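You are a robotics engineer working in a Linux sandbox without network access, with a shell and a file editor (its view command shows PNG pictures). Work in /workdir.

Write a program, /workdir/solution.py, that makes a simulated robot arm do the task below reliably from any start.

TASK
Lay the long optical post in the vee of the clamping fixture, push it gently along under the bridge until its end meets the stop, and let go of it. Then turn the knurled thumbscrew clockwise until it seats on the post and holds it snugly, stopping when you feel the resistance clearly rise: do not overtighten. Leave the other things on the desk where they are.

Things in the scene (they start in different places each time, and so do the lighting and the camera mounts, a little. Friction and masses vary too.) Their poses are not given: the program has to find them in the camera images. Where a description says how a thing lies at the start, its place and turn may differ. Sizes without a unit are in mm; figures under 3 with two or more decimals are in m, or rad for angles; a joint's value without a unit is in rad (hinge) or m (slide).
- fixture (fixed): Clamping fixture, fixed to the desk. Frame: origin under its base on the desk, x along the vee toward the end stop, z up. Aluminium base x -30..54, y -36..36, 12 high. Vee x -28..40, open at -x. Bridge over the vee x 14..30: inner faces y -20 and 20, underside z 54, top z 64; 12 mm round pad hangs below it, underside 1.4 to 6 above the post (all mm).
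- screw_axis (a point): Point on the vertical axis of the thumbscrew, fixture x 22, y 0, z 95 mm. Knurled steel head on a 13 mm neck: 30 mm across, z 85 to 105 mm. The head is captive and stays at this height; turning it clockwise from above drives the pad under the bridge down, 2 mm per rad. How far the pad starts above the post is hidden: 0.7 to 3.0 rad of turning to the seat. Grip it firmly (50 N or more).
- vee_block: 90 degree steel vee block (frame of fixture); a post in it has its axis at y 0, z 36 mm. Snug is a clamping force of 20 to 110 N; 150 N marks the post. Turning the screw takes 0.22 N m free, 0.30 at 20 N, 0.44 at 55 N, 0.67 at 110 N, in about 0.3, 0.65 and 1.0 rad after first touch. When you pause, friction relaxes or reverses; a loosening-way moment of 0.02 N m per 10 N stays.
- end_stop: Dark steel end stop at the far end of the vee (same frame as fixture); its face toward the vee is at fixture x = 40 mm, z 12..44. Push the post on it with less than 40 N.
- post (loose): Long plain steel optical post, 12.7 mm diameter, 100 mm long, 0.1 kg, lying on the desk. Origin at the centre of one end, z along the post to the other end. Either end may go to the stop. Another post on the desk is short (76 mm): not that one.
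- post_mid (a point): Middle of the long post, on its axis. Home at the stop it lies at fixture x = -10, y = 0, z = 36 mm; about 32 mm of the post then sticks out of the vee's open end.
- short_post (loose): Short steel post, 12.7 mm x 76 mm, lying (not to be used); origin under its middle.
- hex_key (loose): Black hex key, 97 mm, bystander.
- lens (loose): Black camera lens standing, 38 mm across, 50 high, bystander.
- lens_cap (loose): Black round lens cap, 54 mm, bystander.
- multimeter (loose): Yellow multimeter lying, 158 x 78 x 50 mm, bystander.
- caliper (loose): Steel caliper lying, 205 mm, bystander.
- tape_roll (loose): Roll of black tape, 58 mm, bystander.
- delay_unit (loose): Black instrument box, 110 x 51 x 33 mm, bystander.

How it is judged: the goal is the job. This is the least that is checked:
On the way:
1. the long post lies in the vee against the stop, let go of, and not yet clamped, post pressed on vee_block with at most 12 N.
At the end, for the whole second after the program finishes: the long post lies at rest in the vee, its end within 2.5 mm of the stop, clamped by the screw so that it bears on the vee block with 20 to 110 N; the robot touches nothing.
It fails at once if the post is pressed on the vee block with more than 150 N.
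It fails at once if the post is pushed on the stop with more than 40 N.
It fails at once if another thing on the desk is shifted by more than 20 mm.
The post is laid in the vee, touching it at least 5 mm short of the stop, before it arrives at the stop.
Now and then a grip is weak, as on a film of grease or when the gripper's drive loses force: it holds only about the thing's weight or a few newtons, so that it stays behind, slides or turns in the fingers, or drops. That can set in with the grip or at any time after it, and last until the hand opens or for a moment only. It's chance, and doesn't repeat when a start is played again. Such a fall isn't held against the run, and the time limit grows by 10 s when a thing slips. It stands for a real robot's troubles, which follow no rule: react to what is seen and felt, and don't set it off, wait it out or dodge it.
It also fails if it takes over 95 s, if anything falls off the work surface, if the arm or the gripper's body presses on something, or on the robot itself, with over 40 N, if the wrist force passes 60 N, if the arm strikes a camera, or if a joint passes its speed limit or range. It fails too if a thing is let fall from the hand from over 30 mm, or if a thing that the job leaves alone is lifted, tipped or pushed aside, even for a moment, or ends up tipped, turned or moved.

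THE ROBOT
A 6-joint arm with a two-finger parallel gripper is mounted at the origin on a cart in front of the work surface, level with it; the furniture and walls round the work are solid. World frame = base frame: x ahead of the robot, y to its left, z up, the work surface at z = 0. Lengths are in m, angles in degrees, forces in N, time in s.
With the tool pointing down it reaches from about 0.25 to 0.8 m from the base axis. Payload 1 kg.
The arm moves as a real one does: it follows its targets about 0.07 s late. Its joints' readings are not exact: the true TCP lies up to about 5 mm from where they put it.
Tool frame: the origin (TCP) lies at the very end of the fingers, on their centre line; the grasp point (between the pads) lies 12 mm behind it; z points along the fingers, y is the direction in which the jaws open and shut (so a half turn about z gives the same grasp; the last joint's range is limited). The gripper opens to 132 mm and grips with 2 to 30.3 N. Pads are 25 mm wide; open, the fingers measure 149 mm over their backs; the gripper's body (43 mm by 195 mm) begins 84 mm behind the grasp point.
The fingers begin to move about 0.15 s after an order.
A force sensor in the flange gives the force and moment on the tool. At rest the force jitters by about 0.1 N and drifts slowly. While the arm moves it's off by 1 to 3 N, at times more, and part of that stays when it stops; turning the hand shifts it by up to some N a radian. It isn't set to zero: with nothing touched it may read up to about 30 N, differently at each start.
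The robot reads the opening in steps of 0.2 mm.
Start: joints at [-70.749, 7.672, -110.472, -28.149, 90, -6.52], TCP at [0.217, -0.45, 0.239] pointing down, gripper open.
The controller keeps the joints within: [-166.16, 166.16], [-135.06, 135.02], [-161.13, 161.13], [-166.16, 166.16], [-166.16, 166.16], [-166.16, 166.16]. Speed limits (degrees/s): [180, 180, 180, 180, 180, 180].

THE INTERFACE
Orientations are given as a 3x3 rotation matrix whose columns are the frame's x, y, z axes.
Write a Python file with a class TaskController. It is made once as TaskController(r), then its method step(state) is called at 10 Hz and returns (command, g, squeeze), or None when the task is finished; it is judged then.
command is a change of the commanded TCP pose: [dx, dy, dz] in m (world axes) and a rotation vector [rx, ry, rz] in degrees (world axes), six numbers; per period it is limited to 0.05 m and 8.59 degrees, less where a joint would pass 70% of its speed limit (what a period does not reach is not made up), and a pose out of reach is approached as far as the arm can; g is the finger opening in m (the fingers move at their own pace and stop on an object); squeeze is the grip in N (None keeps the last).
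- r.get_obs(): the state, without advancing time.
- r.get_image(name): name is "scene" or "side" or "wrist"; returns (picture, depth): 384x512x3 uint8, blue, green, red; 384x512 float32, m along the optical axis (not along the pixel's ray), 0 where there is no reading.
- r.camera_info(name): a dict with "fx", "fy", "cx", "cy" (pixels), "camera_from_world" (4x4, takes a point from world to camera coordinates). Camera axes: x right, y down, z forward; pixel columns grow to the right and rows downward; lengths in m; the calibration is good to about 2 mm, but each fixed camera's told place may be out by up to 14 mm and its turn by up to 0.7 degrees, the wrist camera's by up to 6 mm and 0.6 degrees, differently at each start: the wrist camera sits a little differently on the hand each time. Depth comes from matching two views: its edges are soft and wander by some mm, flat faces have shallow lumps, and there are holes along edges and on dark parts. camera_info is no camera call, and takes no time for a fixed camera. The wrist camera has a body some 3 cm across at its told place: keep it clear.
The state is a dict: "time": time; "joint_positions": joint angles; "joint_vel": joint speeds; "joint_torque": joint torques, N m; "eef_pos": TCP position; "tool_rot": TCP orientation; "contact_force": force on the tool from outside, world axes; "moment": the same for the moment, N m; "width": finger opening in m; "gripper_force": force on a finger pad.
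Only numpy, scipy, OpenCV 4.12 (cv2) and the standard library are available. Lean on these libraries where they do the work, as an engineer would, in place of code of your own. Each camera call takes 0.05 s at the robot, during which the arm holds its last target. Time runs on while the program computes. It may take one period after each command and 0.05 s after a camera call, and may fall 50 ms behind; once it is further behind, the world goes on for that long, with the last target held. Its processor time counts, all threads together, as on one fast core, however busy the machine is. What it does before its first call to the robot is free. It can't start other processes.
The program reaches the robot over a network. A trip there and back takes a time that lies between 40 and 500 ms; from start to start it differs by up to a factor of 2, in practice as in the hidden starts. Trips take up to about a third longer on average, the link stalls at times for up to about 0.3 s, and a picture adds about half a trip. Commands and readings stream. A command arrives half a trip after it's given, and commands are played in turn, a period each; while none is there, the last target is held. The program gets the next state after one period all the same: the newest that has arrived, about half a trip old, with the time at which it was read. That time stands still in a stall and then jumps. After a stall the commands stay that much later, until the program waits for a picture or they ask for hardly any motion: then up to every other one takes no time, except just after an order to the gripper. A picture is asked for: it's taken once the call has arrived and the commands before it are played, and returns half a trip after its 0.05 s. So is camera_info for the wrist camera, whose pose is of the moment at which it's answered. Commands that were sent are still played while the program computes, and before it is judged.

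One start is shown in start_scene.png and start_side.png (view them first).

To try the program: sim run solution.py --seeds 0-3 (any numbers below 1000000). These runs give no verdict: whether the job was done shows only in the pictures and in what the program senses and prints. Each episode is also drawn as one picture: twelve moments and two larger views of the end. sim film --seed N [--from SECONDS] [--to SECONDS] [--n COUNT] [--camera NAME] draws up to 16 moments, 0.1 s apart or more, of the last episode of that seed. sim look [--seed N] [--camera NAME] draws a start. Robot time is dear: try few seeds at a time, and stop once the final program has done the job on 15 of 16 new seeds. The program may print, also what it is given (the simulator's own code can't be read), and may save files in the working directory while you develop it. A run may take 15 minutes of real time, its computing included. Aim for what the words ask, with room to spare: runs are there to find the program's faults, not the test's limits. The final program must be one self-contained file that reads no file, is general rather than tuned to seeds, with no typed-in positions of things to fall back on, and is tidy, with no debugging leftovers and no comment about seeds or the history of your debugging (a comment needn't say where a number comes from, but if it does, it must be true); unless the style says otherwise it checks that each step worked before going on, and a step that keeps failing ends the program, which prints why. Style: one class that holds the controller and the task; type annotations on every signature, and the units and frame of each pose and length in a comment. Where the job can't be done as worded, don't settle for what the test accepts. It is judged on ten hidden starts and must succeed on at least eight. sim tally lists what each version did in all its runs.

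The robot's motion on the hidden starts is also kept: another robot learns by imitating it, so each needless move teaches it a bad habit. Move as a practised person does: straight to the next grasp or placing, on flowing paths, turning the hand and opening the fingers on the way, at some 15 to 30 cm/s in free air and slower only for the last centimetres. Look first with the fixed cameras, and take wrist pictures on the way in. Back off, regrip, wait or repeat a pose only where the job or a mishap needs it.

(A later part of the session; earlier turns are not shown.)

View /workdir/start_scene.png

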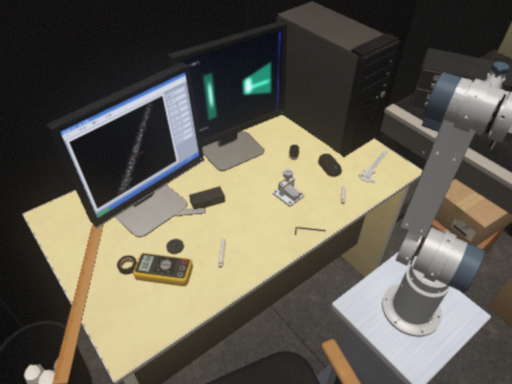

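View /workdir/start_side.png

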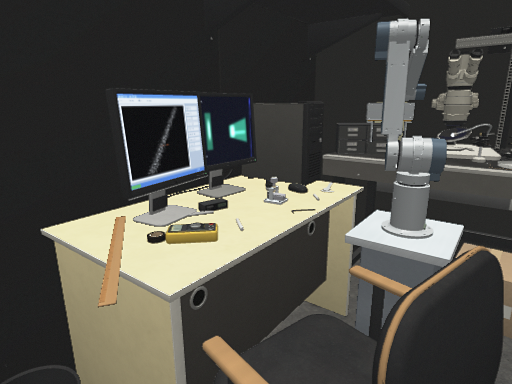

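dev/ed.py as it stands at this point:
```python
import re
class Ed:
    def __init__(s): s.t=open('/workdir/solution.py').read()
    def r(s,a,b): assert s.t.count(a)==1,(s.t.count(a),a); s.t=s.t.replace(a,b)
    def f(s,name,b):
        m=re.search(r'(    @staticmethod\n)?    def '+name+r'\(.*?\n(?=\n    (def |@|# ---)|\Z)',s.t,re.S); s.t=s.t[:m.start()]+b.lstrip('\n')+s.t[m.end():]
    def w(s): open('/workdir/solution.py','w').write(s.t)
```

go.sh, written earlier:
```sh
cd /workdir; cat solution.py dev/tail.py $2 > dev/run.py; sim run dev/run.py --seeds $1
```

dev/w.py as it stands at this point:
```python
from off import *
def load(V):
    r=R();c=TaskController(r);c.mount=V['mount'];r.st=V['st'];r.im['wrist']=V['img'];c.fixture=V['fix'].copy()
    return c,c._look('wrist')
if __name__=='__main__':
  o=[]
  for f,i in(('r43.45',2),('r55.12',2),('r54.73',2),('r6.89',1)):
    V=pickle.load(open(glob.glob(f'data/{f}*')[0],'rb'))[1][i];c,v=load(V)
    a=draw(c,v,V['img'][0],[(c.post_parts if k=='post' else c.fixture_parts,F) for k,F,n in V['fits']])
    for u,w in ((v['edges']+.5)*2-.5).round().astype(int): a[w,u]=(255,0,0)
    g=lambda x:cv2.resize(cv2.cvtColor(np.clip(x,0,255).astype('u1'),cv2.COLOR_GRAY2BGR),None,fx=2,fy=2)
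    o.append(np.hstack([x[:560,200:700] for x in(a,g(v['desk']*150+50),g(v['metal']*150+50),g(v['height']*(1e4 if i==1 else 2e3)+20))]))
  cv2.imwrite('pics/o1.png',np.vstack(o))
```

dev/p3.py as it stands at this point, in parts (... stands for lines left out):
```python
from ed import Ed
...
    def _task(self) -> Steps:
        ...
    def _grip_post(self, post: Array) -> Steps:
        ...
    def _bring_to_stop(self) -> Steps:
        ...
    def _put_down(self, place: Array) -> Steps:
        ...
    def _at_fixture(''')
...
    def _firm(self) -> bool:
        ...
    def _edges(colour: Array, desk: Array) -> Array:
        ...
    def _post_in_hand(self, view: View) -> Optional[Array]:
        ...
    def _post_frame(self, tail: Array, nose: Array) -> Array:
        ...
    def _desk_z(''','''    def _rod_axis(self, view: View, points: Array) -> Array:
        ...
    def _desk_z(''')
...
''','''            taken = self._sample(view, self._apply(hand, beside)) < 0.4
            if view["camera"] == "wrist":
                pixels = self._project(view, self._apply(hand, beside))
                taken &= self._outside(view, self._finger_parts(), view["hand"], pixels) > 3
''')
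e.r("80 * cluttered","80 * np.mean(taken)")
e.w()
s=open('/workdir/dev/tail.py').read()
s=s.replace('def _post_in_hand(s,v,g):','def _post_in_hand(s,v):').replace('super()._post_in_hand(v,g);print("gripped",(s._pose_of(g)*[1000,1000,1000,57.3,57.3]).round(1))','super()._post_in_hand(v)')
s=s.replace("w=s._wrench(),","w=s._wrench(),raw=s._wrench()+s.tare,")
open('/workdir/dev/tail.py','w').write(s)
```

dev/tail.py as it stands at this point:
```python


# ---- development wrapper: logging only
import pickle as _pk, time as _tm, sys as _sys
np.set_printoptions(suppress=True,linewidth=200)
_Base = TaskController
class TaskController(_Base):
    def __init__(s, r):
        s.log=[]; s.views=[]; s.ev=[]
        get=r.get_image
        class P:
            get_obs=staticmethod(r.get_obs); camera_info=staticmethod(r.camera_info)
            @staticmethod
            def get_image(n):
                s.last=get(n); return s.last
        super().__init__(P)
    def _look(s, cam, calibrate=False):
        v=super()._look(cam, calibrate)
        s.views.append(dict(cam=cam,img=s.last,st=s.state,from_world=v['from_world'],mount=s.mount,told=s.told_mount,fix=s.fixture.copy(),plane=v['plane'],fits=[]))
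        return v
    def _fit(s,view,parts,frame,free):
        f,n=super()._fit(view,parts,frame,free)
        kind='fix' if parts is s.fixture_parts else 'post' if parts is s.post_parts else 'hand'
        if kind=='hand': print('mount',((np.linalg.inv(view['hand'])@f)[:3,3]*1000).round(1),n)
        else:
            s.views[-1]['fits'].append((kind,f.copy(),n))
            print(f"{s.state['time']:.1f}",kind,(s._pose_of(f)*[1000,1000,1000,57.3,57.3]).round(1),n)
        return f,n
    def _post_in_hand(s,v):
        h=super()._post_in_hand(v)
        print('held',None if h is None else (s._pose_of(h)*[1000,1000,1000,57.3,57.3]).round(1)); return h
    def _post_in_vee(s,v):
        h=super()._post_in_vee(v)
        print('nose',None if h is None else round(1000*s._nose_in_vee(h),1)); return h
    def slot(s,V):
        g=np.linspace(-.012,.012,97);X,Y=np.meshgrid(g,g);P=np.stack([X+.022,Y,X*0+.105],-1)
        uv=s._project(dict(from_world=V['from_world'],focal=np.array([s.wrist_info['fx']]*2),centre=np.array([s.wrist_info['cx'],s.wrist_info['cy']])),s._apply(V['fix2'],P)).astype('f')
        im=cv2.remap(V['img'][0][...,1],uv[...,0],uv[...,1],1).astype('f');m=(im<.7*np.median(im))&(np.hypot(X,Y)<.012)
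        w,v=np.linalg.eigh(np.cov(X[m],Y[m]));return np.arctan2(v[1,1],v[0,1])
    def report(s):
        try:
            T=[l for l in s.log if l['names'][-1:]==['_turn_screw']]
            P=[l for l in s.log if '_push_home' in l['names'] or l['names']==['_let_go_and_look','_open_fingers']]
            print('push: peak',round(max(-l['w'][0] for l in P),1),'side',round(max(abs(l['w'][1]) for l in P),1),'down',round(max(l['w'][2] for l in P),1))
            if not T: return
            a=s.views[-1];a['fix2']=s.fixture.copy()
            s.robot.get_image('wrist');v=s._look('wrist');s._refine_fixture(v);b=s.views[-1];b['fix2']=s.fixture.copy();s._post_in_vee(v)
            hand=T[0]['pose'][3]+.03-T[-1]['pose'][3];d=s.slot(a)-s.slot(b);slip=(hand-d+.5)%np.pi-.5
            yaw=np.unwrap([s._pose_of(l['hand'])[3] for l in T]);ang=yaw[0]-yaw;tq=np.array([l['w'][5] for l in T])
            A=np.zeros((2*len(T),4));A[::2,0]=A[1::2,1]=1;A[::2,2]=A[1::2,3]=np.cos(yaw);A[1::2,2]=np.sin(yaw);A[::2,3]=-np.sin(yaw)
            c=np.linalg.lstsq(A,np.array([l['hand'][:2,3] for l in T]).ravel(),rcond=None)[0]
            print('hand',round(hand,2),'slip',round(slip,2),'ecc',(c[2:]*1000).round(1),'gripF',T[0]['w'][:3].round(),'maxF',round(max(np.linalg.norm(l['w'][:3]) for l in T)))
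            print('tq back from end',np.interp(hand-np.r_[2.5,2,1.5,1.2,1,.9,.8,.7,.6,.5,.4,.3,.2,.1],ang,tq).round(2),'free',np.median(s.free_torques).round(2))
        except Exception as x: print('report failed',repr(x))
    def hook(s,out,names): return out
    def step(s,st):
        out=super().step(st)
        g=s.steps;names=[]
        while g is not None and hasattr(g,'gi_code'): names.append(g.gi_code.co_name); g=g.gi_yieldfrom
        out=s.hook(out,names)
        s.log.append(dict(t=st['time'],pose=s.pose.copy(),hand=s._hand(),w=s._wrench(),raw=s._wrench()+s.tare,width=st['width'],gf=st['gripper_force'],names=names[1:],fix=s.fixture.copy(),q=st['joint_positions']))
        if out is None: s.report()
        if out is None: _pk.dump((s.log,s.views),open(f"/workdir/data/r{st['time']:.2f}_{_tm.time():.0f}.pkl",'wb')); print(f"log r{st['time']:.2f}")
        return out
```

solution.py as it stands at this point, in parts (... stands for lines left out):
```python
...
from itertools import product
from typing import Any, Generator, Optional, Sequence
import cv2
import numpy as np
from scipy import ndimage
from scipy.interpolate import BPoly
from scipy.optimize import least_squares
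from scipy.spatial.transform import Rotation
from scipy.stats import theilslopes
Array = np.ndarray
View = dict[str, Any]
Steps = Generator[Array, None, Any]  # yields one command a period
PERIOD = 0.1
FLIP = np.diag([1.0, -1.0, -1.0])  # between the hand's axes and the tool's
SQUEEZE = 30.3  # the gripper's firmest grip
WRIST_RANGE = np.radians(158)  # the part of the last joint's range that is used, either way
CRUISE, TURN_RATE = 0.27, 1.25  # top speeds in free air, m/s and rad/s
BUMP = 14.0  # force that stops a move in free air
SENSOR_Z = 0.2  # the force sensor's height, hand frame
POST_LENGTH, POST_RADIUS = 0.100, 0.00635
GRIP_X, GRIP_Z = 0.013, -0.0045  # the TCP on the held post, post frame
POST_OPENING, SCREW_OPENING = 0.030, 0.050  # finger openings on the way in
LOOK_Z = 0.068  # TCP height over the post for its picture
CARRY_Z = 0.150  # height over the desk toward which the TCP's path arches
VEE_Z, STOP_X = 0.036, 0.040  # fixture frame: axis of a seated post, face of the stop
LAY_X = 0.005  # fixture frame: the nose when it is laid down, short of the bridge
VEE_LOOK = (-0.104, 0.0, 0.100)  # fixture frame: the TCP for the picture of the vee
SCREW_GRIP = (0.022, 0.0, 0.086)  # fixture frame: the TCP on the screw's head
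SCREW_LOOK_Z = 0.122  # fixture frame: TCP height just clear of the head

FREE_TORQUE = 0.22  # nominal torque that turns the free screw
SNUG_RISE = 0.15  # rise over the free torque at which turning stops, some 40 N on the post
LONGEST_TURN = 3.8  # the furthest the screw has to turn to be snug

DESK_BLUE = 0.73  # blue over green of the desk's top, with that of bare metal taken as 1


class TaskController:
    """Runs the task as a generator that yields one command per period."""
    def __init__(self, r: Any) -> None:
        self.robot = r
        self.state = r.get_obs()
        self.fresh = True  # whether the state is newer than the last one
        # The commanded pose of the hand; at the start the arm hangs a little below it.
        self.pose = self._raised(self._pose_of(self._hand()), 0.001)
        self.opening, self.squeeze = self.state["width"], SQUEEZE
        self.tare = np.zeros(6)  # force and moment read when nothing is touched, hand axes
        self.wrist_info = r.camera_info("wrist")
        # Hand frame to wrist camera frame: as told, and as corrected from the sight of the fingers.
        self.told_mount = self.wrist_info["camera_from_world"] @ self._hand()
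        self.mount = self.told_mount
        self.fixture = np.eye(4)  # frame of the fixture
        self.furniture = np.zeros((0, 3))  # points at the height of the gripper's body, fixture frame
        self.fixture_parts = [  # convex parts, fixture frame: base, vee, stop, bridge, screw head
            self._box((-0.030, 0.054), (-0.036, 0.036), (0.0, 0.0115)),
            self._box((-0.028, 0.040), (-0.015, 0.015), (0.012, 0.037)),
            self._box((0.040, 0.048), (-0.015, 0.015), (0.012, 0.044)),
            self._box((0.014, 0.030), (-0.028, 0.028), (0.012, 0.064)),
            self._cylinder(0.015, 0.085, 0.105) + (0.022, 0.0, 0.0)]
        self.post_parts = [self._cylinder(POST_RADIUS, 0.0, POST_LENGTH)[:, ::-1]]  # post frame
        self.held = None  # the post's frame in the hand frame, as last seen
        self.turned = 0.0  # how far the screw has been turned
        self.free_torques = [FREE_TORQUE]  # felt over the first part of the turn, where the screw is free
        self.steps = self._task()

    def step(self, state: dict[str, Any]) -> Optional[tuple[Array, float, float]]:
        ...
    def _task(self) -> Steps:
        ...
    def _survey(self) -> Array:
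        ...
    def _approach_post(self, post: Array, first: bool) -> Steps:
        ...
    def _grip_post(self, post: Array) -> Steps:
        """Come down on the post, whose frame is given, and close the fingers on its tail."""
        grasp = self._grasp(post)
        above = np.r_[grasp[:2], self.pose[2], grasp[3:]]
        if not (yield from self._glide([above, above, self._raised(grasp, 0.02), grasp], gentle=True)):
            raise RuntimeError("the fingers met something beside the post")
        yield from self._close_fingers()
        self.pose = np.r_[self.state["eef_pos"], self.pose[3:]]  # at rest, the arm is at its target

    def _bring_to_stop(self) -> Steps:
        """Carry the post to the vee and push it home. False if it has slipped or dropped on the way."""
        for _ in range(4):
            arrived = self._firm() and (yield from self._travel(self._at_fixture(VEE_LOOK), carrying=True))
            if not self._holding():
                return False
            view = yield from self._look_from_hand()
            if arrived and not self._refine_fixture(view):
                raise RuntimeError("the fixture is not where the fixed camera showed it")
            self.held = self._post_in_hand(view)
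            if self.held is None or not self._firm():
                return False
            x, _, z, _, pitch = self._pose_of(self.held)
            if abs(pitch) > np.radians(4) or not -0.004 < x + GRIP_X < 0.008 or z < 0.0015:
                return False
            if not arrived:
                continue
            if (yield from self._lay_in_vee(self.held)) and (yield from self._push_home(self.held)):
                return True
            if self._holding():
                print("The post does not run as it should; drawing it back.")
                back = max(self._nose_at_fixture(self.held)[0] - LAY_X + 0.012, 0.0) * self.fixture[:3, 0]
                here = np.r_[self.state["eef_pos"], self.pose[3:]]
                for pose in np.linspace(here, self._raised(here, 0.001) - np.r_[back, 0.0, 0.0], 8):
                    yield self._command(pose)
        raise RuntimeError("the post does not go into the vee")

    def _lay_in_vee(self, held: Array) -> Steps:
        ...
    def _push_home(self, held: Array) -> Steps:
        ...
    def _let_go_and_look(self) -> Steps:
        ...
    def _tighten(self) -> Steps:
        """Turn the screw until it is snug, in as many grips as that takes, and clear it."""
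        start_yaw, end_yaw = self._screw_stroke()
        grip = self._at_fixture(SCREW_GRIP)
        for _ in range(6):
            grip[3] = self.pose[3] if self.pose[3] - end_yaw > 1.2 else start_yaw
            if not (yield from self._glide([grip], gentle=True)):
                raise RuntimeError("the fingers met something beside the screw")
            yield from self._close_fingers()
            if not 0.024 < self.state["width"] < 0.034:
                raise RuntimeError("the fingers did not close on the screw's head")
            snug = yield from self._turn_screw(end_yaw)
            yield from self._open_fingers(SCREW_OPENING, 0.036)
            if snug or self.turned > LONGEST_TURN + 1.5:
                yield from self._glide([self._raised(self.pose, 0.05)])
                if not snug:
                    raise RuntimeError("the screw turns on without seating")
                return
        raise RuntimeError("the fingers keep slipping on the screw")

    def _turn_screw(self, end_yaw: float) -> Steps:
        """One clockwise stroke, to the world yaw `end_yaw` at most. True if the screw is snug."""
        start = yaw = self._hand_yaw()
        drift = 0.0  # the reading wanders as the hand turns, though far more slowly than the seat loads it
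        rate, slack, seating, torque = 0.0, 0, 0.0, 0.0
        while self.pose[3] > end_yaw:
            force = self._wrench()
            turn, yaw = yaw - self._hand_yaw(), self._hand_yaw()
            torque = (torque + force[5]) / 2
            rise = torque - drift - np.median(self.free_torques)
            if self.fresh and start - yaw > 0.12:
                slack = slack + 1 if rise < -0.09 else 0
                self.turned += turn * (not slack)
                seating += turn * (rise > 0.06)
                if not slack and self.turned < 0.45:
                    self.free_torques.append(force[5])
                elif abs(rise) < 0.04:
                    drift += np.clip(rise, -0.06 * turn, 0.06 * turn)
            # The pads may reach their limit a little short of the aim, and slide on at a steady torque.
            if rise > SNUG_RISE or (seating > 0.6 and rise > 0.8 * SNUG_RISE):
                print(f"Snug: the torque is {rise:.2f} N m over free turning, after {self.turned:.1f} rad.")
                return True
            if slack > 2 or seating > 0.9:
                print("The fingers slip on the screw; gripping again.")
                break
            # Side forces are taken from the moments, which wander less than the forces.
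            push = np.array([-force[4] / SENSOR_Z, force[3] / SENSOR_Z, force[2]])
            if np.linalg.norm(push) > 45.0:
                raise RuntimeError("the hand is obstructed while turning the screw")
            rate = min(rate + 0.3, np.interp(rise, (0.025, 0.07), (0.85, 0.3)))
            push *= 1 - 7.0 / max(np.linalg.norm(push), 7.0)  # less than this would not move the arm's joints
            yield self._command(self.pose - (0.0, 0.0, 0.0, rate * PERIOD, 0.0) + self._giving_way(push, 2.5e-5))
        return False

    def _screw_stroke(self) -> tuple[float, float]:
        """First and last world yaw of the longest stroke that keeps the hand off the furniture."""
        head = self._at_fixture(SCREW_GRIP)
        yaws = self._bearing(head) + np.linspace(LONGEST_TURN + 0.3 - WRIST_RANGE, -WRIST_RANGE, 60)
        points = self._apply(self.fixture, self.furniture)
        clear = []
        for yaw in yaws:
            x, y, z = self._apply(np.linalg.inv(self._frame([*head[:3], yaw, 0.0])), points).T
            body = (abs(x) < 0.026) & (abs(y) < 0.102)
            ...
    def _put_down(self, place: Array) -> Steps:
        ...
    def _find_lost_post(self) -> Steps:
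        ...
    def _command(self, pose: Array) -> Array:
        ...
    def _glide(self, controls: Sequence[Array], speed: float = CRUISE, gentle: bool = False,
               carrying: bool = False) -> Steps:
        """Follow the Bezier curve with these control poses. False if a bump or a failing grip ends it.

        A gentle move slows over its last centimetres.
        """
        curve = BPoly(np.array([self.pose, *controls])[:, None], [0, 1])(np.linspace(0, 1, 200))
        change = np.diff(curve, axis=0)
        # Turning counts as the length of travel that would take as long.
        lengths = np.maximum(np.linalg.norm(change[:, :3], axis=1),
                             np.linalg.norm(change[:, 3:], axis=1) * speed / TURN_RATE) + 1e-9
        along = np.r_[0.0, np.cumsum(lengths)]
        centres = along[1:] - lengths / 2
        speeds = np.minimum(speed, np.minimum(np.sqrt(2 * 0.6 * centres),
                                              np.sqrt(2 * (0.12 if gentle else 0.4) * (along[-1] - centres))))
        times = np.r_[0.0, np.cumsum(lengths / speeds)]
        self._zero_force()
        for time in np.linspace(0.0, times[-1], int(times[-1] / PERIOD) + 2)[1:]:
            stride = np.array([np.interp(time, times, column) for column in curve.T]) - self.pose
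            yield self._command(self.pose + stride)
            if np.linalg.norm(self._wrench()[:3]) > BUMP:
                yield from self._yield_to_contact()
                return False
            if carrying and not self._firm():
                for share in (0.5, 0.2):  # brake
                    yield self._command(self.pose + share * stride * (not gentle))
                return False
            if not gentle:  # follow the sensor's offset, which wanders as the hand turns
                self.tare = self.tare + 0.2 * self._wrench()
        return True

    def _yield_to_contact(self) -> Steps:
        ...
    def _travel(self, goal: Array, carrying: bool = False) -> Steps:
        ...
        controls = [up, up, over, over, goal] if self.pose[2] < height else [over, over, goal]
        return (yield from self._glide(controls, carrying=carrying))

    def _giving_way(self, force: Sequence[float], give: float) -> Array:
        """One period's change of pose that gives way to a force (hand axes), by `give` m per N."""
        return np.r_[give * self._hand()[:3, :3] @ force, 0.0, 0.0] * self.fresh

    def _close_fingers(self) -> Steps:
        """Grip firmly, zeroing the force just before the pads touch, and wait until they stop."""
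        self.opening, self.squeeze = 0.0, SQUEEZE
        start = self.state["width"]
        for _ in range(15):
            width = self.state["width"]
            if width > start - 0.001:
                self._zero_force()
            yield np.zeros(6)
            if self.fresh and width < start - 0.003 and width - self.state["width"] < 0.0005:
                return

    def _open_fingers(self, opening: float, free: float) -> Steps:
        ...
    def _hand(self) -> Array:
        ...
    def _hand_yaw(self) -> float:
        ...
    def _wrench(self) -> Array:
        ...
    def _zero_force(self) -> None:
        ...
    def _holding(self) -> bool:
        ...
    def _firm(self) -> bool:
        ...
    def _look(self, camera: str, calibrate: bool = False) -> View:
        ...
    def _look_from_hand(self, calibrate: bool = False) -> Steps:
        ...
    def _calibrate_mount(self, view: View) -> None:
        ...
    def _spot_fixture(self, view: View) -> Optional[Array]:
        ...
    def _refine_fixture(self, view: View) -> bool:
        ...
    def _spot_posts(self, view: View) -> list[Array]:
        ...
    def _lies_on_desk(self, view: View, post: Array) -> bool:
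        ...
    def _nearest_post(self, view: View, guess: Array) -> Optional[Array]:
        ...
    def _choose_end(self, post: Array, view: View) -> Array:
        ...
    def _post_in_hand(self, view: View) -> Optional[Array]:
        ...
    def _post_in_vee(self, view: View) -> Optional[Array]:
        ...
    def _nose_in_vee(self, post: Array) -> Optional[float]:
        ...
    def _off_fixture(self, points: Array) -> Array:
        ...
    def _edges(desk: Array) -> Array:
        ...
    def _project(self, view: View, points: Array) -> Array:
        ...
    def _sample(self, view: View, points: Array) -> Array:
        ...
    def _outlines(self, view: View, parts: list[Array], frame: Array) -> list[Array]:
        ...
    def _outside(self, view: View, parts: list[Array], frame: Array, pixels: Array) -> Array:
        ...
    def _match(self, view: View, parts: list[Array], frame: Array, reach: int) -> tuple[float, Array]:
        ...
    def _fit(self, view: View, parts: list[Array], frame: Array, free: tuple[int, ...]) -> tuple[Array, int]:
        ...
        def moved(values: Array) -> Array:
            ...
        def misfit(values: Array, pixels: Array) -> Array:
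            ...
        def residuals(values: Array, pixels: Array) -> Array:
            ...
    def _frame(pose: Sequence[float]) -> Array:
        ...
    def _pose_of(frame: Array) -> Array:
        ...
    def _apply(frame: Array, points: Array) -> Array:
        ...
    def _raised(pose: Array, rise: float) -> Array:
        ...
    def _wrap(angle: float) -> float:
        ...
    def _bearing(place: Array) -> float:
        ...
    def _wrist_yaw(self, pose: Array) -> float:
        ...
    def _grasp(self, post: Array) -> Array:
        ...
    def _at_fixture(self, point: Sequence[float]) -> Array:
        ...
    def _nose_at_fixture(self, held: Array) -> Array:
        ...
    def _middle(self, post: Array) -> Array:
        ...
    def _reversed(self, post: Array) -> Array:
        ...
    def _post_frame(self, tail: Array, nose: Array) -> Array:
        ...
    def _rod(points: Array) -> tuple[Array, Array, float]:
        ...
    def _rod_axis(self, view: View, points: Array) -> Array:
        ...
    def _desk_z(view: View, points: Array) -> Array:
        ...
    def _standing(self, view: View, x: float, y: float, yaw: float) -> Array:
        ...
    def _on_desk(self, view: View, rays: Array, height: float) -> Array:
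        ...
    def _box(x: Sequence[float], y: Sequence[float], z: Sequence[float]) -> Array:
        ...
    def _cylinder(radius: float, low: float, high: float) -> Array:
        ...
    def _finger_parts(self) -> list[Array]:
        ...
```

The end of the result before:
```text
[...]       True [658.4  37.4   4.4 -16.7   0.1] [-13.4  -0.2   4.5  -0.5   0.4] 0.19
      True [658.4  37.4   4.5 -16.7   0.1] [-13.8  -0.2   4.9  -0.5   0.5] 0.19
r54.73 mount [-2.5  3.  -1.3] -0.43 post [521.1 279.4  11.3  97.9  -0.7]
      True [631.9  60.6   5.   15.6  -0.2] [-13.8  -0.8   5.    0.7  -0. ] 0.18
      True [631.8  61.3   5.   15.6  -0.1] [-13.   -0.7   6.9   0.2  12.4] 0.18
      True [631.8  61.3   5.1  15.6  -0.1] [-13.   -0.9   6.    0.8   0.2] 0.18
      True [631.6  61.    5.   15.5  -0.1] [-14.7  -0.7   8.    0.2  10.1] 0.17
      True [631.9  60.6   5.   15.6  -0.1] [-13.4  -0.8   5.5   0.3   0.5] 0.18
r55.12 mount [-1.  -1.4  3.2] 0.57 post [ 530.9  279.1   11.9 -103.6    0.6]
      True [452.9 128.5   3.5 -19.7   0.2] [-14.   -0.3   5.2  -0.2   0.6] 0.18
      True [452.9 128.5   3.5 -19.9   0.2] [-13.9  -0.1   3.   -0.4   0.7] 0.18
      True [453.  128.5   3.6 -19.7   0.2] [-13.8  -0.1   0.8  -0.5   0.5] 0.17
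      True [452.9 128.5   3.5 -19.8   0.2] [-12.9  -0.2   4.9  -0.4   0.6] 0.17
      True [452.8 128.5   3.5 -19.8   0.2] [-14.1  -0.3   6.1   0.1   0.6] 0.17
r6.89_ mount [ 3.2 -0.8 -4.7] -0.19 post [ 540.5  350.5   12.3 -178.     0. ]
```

```bash
cd /workdir; cat > dev/p5.py <<'E'
from ed import Ed
e=Ed()
e.f('_finger_parts','''
    def _finger_parts(self) -> list[Array]:
        """Pads and blades as the wrist camera sees them, at the present opening, hand frame."""
        pad = self._box((-0.0110, 0.0110), (0.0002, 0.0042), (0.0031, 0.0535))
        blade = np.vstack([self._box((-0.0111, 0.0111), (0.0027, 0.0084), (0.0,)),
                           self._box((-0.0114, 0.0114), (0.0027, 0.0103), (0.08,))])
        aside = (0.0, self.state["width"] / 2, 0.0)
        return [(part + aside) * (1, side, 1) for part in (pad, blade) for side in (1, -1)]
''')
e.w()
E
python3 dev/p5.py; cat > dev/w5.py <<'E'
from w import *
np.set_printoptions(precision=2)
S=np.array([1000,1000,1000,57.3,57.3])
for f in sorted(glob.glob('data/r*')):
    log,Vs=pickle.load(open(f,'rb'))
    V=dict(Vs[1]);V['mount']=V['told'];c,v=load(V);v=c._look('wrist',True);M=c.mount
    x,y,z=c._apply(np.linalg.inv(v['hand']),v['points'][v['valid']]).T*1000
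    r=[np.median(x[(abs(s*y-21)<1.5)&(z>a)&(z<b)&(x>5)]) for s in(1,-1) for a,b in((10,35),(35,65))]
    h=None
    if len(Vs)>2 and Vs[2]['st']['width']<.014: V=dict(Vs[2]);V['mount']=M;c,v=load(V);c._refine_fixture(v);h=c._pose_of(c._post_in_hand(v))*S
    print(f[5:11],c._pose_of(np.linalg.inv(V['told'])@M)*S,np.array(r),h)
E
python3 dev/w5.py
cat > dev/exp.py <<'E'

_B2=TaskController
class TaskController(_B2):
    def _turn_screw(s,end):
        y0=s.pose[3]
        r=yield from super()._turn_screw(end)
        y1=s.pose[3]
        for i in range(20): yield np.zeros(6)
        for i in range(30): yield s._command(s.pose+(0,0,0,.05,0))
        yield from s._open_fingers(.05,.04)
        while s.pose[3]<y0: yield s._command(s.pose+(0,0,0,.1,0))
        while s.pose[3]>y1: yield s._command(s.pose-(0,0,0,.085,0))
        for i in range(4): yield np.zeros(6)
        return True
E
for s in 2 6; do bash dev/go.sh $s dev/exp.py | grep -v -e ' post \[' -e drawn; done
```

```text
r20.02 [-2.54  4.46 -0.24  0.32 -0.  ] [11.83 12.23 11.77 12.23] [-14.08  -0.2    2.49   0.09   0.51]
r22.83 [-4.75 -0.34 -2.84 -0.32 -0.  ] [12.16 12.25 12.41 12.2 ] [-14.55  -0.47   4.89   0.41   0.52]
r23.14 [-4.97 -0.32 -3.27 -0.32  0.  ] [12.05 12.47 12.65 12.68] [-13.92  -0.48   5.53   0.41   0.52]
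r23.29 [-2.55  4.46 -0.25  0.27 -0.  ] [11.92 12.23 11.64 12.22] [-14.49  -0.27   4.03   0.16   0.61]
r23.74 [-2.51  4.44 -0.19  0.28 -0.  ] [11.96 12.17 11.6  12.08] [-14.16  -0.29   4.18   0.18   0.8 ]
r24.62 [-3.3  -1.75  1.03  0.34  0.  ] [12.05 12.09 12.04 12.08] [-14.94   0.29   4.81  -0.22   0.18]
r31.52 [0.25 0.09 1.58 0.33 0.  ] [12.02 12.28 11.77 12.08] [-14.83   0.     4.23  -0.14   0.34]
r39.49 [-3.34 -1.74  0.94  0.3   0.  ] [12.04 12.02 11.87 12.12] [-14.49   0.26   3.44  -0.14   0.3 ]
r42.43 [-0.39  2.06  0.49  0.44 -0.  ] [12.2  12.39 11.63 12.29] [-12.96  -0.42   4.38   0.3    0.34]
r43.45 [ 0.68  0.29 -5.89  0.5   0.  ] [11.71 11.96 12.08 12.11] [-14.43  -0.13   4.75   0.08   0.53]
r54.73 [-1.74  2.69 -0.44 -0.42 -0.  ] [12.38 12.01 12.36 12.09] [-14.55  -0.59   4.21   0.7    0.05]
r55.12 [-0.42 -1.54  3.22  0.31 -0.  ] [12.2  12.37 12.16 12.5 ] [-14.54  -0.2    5.52   0.14   0.9 ]
r6.89_ [ 3.87 -0.98 -4.35 -0.28  0.  ] [12.38 12.36 12.71 12.46] None
seed 2: ran (34.55 s, 0.42 s of it while the program computed)
  peaks (forces smoothed over 0.04 s; joint_speed as a share of its limit): {'wrist_N': 29.18, 'joint_speed': 0.4}
  printed:
    0.4 fix [645.   77.8  -7.4 -16.5  -0.1] 108
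    mount [-4.7 -0.3 -2.7] 174
    7.8 fix [653.7  60.9   5.2 -15.7  -0.1] 270
    held [-13.8  -0.5   5.3   0.4   0.5]
    15.7 fix [654.7  60.9   5.1 -15.8  -0.3] 422
    nose 39.8
    Snug: the torque is 0.15 N m over free turning, after 2.7 rad.
    push: peak 12.6 side 3.0 down 10.6
    33.1 fix [652.5  61.1   5.9 -15.9   0.1] 410
    nose 39.9
    hand 2.93 slip 1.57 ecc [-0.1  0.4] gripF [-3. 20. 21.] maxF 29
    tq back from end [0.22 0.23 0.25 0.24 0.27 0.28 0.3  0.32 0.34 0.36 0.37 0.4  0.43 0.43] free 0.22
    log r32.73
1 run
seed 6: ran (29.97 s, 0.56 s of it while the program computed)
  peaks (forces smoothed over 0.04 s; joint_speed as a share of its limit): {'wrist_N': 29.07, 'joint_speed': 0.41}
  printed:
    0.1 fix [464.4 141.9  13.7 -19.6  -0.2] 138
    mount [-0.4 -1.5  3.2] 557
    8.8 fix [452.5 129.3   3.4 -19.5   0.2] 274
    held [-13.9  -0.1   5.4   0.    0.8]
    17.2 fix [453.6 128.6   4.7 -19.6   0.1] 470
    nose 40.3
    The fingers slip on the screw; gripping again.
    push: peak 10.1 side 2.0 down 11.3
    28.6 fix [452.9 129.2   5.  -19.8   0.3] 472
    nose 40.7
    hand 1.05 slip 1.53 ecc [0.3 0.1] gripF [-2. 17. 23.] maxF 29
    tq back from end [0.01 0.01 0.01 0.01 0.2  0.19 0.18 0.15 0.12 0.1  0.08 0.06 0.07 0.05] free 0.17
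    log r28.21
1 run
```

```bash
cd /workdir; cat > dev/pl.py <<'E'
import sys;sys.path.insert(0,'.')
import pickle,glob,numpy as np,cv2
from solution import TaskController as C
def plot(x,ys,cols,yl,title,W=900,H=420):
    im=np.full((H,W,3),255,'u1');xl=(np.min(x)-1e-3,np.max(x)+1e-3)
    X=lambda v:int((v-xl[0])/(xl[1]-xl[0])*(W-60)+50);Y=lambda v:int(H-20-(v-yl[0])/(yl[1]-yl[0])*(H-40))
    for g in np.arange(np.ceil(yl[0]*10)/10,yl[1],.1): cv2.line(im,(50,Y(g)),(W,Y(g)),(220,)*3);cv2.putText(im,f'{g:.1f}',(0,Y(g)),0,.45,(0,0,0))
    for g in np.arange(np.ceil(xl[0]*2)/2,xl[1],.5): cv2.line(im,(X(g),0),(X(g),H),(220,)*3);cv2.putText(im,f'{g:.1f}',(X(g),H-4),0,.45,(0,0,0))
    for a,b,c in zip(x,ys,cols): cv2.circle(im,(X(a),Y(b)),2,c,-1)
    cv2.putText(im,title,(60,15),0,.5,(0,0,0));return im
if __name__=='__main__':
  o=[]
  for f in sys.argv[1:]:
    log,_=pickle.load(open(glob.glob(f'data/{f}*')[0],'rb'))
    yaw=np.unwrap([C._pose_of(l['hand'])[3] for l in log]);q=np.radians([l['q'][5] for l in log]);m=np.array([l['raw'][5] for l in log])
    cols=[(0,0,255) if '_turn_screw' in l['names'] and l['gf']>5 else (0,160,0) if '_tighten' in l['names'] else (255,0,0) for l in log]
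    yl=(m.min()-.02,m.max()+.02);o.append(np.hstack([plot(yaw,m,cols,yl,f+' yaw'),plot(-q,m,cols,yl,'-q6')]))
  cv2.imwrite('pics/o1.png',np.vstack(o))
E
python3 dev/pl.py r32.73 r28.21
```

View /workdir/pics/o1.png

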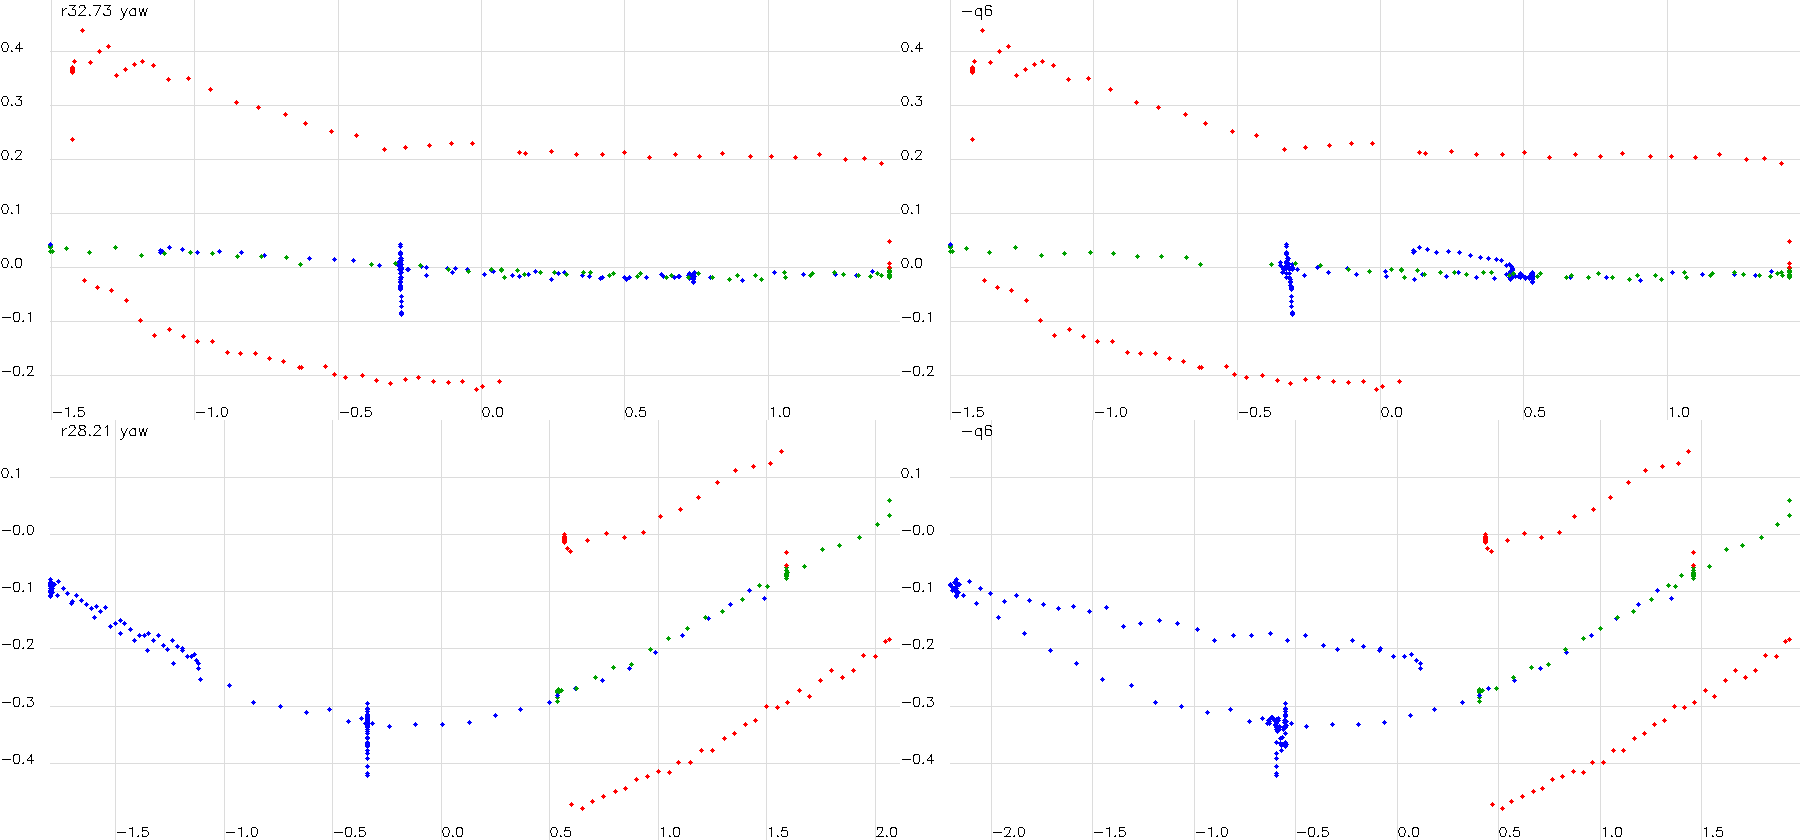

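```bash
cd /workdir; cat > dev/p6.py <<'E'
from ed import Ed
e=Ed()
e.r('''SNUG_RISE = 0.15  # rise over the free torque at which turning stops, some 40 N on the post
''','''# The thread alone raises the torque by 0.02 N m per 10 N on the post; friction may add as much again.
SNUG_RISE = 0.14  # rise over the free torque at which turning stops
SLOW_RISE, SLOW_TURN = 0.085, 0.4  # a lower rise that will do after this much turning under load
''')
e.r('''        self.held = None''','''        self.idle_torques: list[tuple[float, float]] = []  # world yaw and torque read in free air
        self.held = None''')
e.r('''            if not gentle:  # follow the sensor's offset, which wanders as the hand turns
''','''            if not gentle:  # follow and note the sensor's offset, which wanders as the hand turns
                self.idle_torques.append((self._hand_yaw(), self._wrench()[5] + self.tare[5]))
''')
e.f('_turn_screw','''
    def _turn_screw(self, end_yaw: float) -> Steps:
        """One clockwise stroke, to the world yaw `end_yaw` at most. True if the screw is snug."""
        start = yaw = self._hand_yaw()
        # The torque's offset goes with the hand's yaw as a sine wave, known from the moves in free air.
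        yaws, offsets = np.array(self.idle_torques).T
        wave = np.linalg.lstsq(np.c_[np.cos(yaws), np.sin(yaws), np.ones(len(yaws))], offsets, rcond=None)[0]
        rate, slack, loaded, rise = 0.0, 0, 0.0, 0.0
        for count in range(200):
            force = self._wrench()
            turn, yaw = yaw - self._hand_yaw(), self._hand_yaw()
            torque = force[5] - wave[:2] @ (np.cos(yaw) - np.cos(start), np.sin(yaw) - np.sin(start))
            if self.fresh and start - yaw > 0.08:
                rise = 0.4 * rise + 0.6 * (torque - np.median(self.free_torques))
                slack = slack + 1 if torque < 0.6 * FREE_TORQUE else 0
                self.turned += turn * (not slack)
                loaded += turn * (rise > 0.035)
                if not slack and self.turned < 0.5:
                    self.free_torques.append(torque)
            if rise > SNUG_RISE or (rise > SLOW_RISE and loaded > SLOW_TURN):
                print(f"Snug: the torque is {rise:.2f} N m over free turning, after {self.turned:.1f} rad.")
                return True
            if slack > 1 or loaded > 3 * SLOW_TURN:
                print("The fingers slip on the screw; gripping again.")
                break
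            if self.pose[3] < end_yaw:
                break
            # Side forces are taken from the moments, which wander less than the forces.
            push = np.array([-force[4] / SENSOR_Z, force[3] / SENSOR_Z, force[2]])
            if np.linalg.norm(push) > 48.0:
                raise RuntimeError("the hand is obstructed while turning the screw")
            push *= 1 - 7.0 / max(np.linalg.norm(push), 7.0)  # less than this would not move the arm's joints
            if count == 2:  # by now the hand is giving way toward the screw's axis
                self.squeeze = SQUEEZE
            rate = min(rate + 0.3, np.interp(rise, (0.025, 0.06), (0.85, 0.3)))
            yield self._command(self.pose - (0.0, 0.0, 0.0, rate * PERIOD, 0.0) + self._giving_way(push, 2.5e-5))
        return False
''')
e.r('''    def _close_fingers(self) -> Steps:
        """Grip firmly, zeroing''','''    def _close_fingers(self, squeeze: float) -> Steps:
        """Grip, zeroing''')
e.r("self.opening, self.squeeze = 0.0, SQUEEZE","self.opening, self.squeeze = 0.0, squeeze")
e.r('''        yield from self._close_fingers()
        self.pose''','''        yield from self._close_fingers(SQUEEZE)
        self.pose''')
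e.r("yield from self._close_fingers()\n","yield from self._close_fingers(0.6 * SQUEEZE)  # a full grip off the axis would wrench the arm\n")
e.r('''            x, _, z, _, pitch = self._pose_of(self.held)''','''            x, y, z, yaw, pitch = self._pose_of(self.held)''')
e.r('''            if not arrived:
                continue
''','''            # The post is truly midway between the pads: what is seen otherwise is the camera's error.
            self.mount = self.mount @ self._frame([0.0, y - x * yaw, 0.0, 0.0, 0.0])
            if not arrived:
                continue
''')
e.w()
s=open('/workdir/dev/tail.py').read()
s=s.replace("            A=np.zeros","            ys,of=np.array(s.idle_torques).T;wv=np.linalg.lstsq(np.c_[np.cos(ys),np.sin(ys),ys*0+1],of,rcond=None)[0];tq=np.array([l['raw'][5] for l in T])-np.c_[np.cos(yaw),np.sin(yaw),yaw*0+1]@wv\n            L=s.log[-1];ye=s._pose_of(L['hand'])[3];print('wave',wv.round(3),'end err',round(np.mean([l['raw'][5] for l in s.log[-5:]])-wv@[np.cos(ye),np.sin(ye),1],3))\n            A=np.zeros")
open('/workdir/dev/tail.py','w').write(s)
E
python3 dev/p6.py; sed -i 's/for i in range(20): yield np.zeros(6)/for i in range(5): yield np.zeros(6)/; /while s.pose/d' dev/exp.py; bash dev/go.sh 3-8 dev/exp.py | grep -v -e ' post \[' -e drawn -e ' fix ' | tee /tmp/o; python3 dev/pl.py $(grep -o 'r[0-9]*\.[0-9]*' /tmp/o | grep '[0-9]'); python3 -c "
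import cv2,numpy as np;i=cv2.imread('pics/o1.png')[:,:900];h=len(i)//2;cv2.imwrite('pics/o1.png',np.hstack([i[:h],i[h:]]))"
```

View /workdir/pics/o1.png

```text
seed 3: ran (26.07 s, 0.47 s of it while the program computed)
  peaks (forces smoothed over 0.04 s; joint_speed as a share of its limit): {'wrist_N': 17.42, 'joint_speed': 0.52}
  printed:
    mount [0.3 0.1 1.6] 584
    held [-13.8   0.1   4.5  -0.2  -0. ]
    nose 39.9
    Snug: the torque is 0.09 N m over free turning, after 1.3 rad.
    push: peak 8.9 side 2.3 down 8.8
    nose 39.9
    wave [ 0.004 -0.014  0.004] end err -0.002
    hand -0.05 slip -0.01 ecc [0.3 0.1] gripF [-2.  9. 14.] maxF 17
    tq back from end [-0. -0. -0. -0. -0. -0. -0. -0. -0. -0. -0. -0. -0. -0.] free 0.21
    log r24.42
seed 4: ran (26.22 s, 0.46 s of it while the program computed)
  peaks (forces smoothed over 0.04 s; joint_speed as a share of its limit): {'wrist_N': 18.62, 'joint_speed': 0.4}
  printed:
    mount [ 0.7  0.3 -5.9] 639
    held [-13.3  -0.1   5.2   0.    0.4]
    nose 39.7
    Snug: the torque is 0.09 N m over free turning, after 1.5 rad.
    push: peak 10.1 side 2.7 down 8.1
    nose 39.8
    wave [-0.042 -0.037  0.028] end err -0.001
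    hand 0.09 slip -0.01 ecc [0.1 0.3] gripF [-0.  1.  0.] maxF 21
    tq back from end [-0.01 -0.01 -0.01 -0.01 -0.01 -0.01 -0.01 -0.01 -0.01 -0.01 -0.01 -0.01 -0.01 -0.01] free 0.22
    log r24.47
seed 5: ran (26.82 s, 0.46 s of it while the program computed)
  peaks (forces smoothed over 0.04 s; joint_speed as a share of its limit): {'wrist_N': 16.92, 'joint_speed': 0.37}
  printed:
    mount [ 3.9 -1.  -4.3] 611
    held [-13.6  -0.4   4.9   0.3   0.6]
    nose 39.7
    Snug: the torque is 0.09 N m over free turning, after 1.7 rad.
    push: peak 9.9 side 1.1 down 9.1
    nose 56.4
    wave [0.13  0.332 0.068] end err 0.003
    hand 0.29 slip -0.01 ecc [0.8 0. ] gripF [-3. 10. 13.] maxF 18
    tq back from end [-0.01 -0.01 -0.01 -0.01 -0.01 -0.01 -0.01 -0.01 -0.01 -0.01 -0.01 -0.01  0.23  0.21] free 0.22
    log r25.13
seed 6: ran (27.64 s, 0.53 s of it while the program computed)
  peaks (forces smoothed over 0.04 s; joint_speed as a share of its limit): {'wrist_N': 20.71, 'joint_speed': 0.41}
  printed:
    mount [-0.4 -1.5  3.2] 557
    held [-13.7  -0.    2.5  -0.1   0.6]
    held [-13.8   0.    2.5  -0.1   0.7]
    nose 40.3
    Snug: the torque is 0.09 N m over free turning, after 1.2 rad.
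    push: peak 8.6 side 1.6 down 7.9
    nose 40.3
    wave [-0.225  0.03  -0.107] end err 0.002
    hand -0.17 slip -0.0 ecc [0.4 0.1] gripF [-1. 12. 17.] maxF 21
    tq back from end [0. 0. 0. 0. 0. 0. 0. 0. 0. 0. 0. 0. 0. 0.] free 0.22
    log r25.89
seed 7: ran (29.17 s, 0.46 s of it while the program computed)
  peaks (forces smoothed over 0.04 s; joint_speed as a share of its limit): {'wrist_N': 22.07, 'joint_speed': 0.38}
  printed:
    mount [-0.4  2.1  0.4] 686
    held [-12.6  -0.3   4.6   0.    0.1]
    nose 39.9
    Snug: the torque is 0.10 N m over free turning, after 3.2 rad.
    push: peak 12.0 side 1.2 down 11.7
    nose 41.0
    wave [-0.064  0.061  0.024] end err 0.003
    hand 1.76 slip -0.0 ecc [-0.  -0.1] gripF [-2. 13. 18.] maxF 22
    tq back from end [-0.   -0.    0.21  0.21  0.21  0.21  0.22  0.22  0.21  0.22  0.22  0.22  0.22  0.22] free 0.22
    log r27.49
seed 8: ran (27.25 s, 0.49 s of it while the program computed)
  peaks (forces smoothed over 0.04 s; joint_speed as a share of its limit): {'wrist_N': 21.89, 'joint_speed': 0.54}
  printed:
    mount [-1.7  2.7 -0.3] 611
    held [-13.9  -0.6   5.1   0.7   0. ]
    nose 39.6
    Snug: the torque is 0.09 N m over free turning, after 1.3 rad.
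    push: peak 12.6 side 2.3 down 11.0
    nose 39.6
    wave [-0.078 -0.006  0.03 ] end err 0.0
    hand -0.04 slip -0.01 ecc [0.4 0.1] gripF [-3. 14. 16.] maxF 22
    tq back from end [0.01 0.01 0.01 0.01 0.01 0.01 0.01 0.01 0.01 0.01 0.01 0.01 0.01 0.01] free 0.22
    log r25.41
6 run
```

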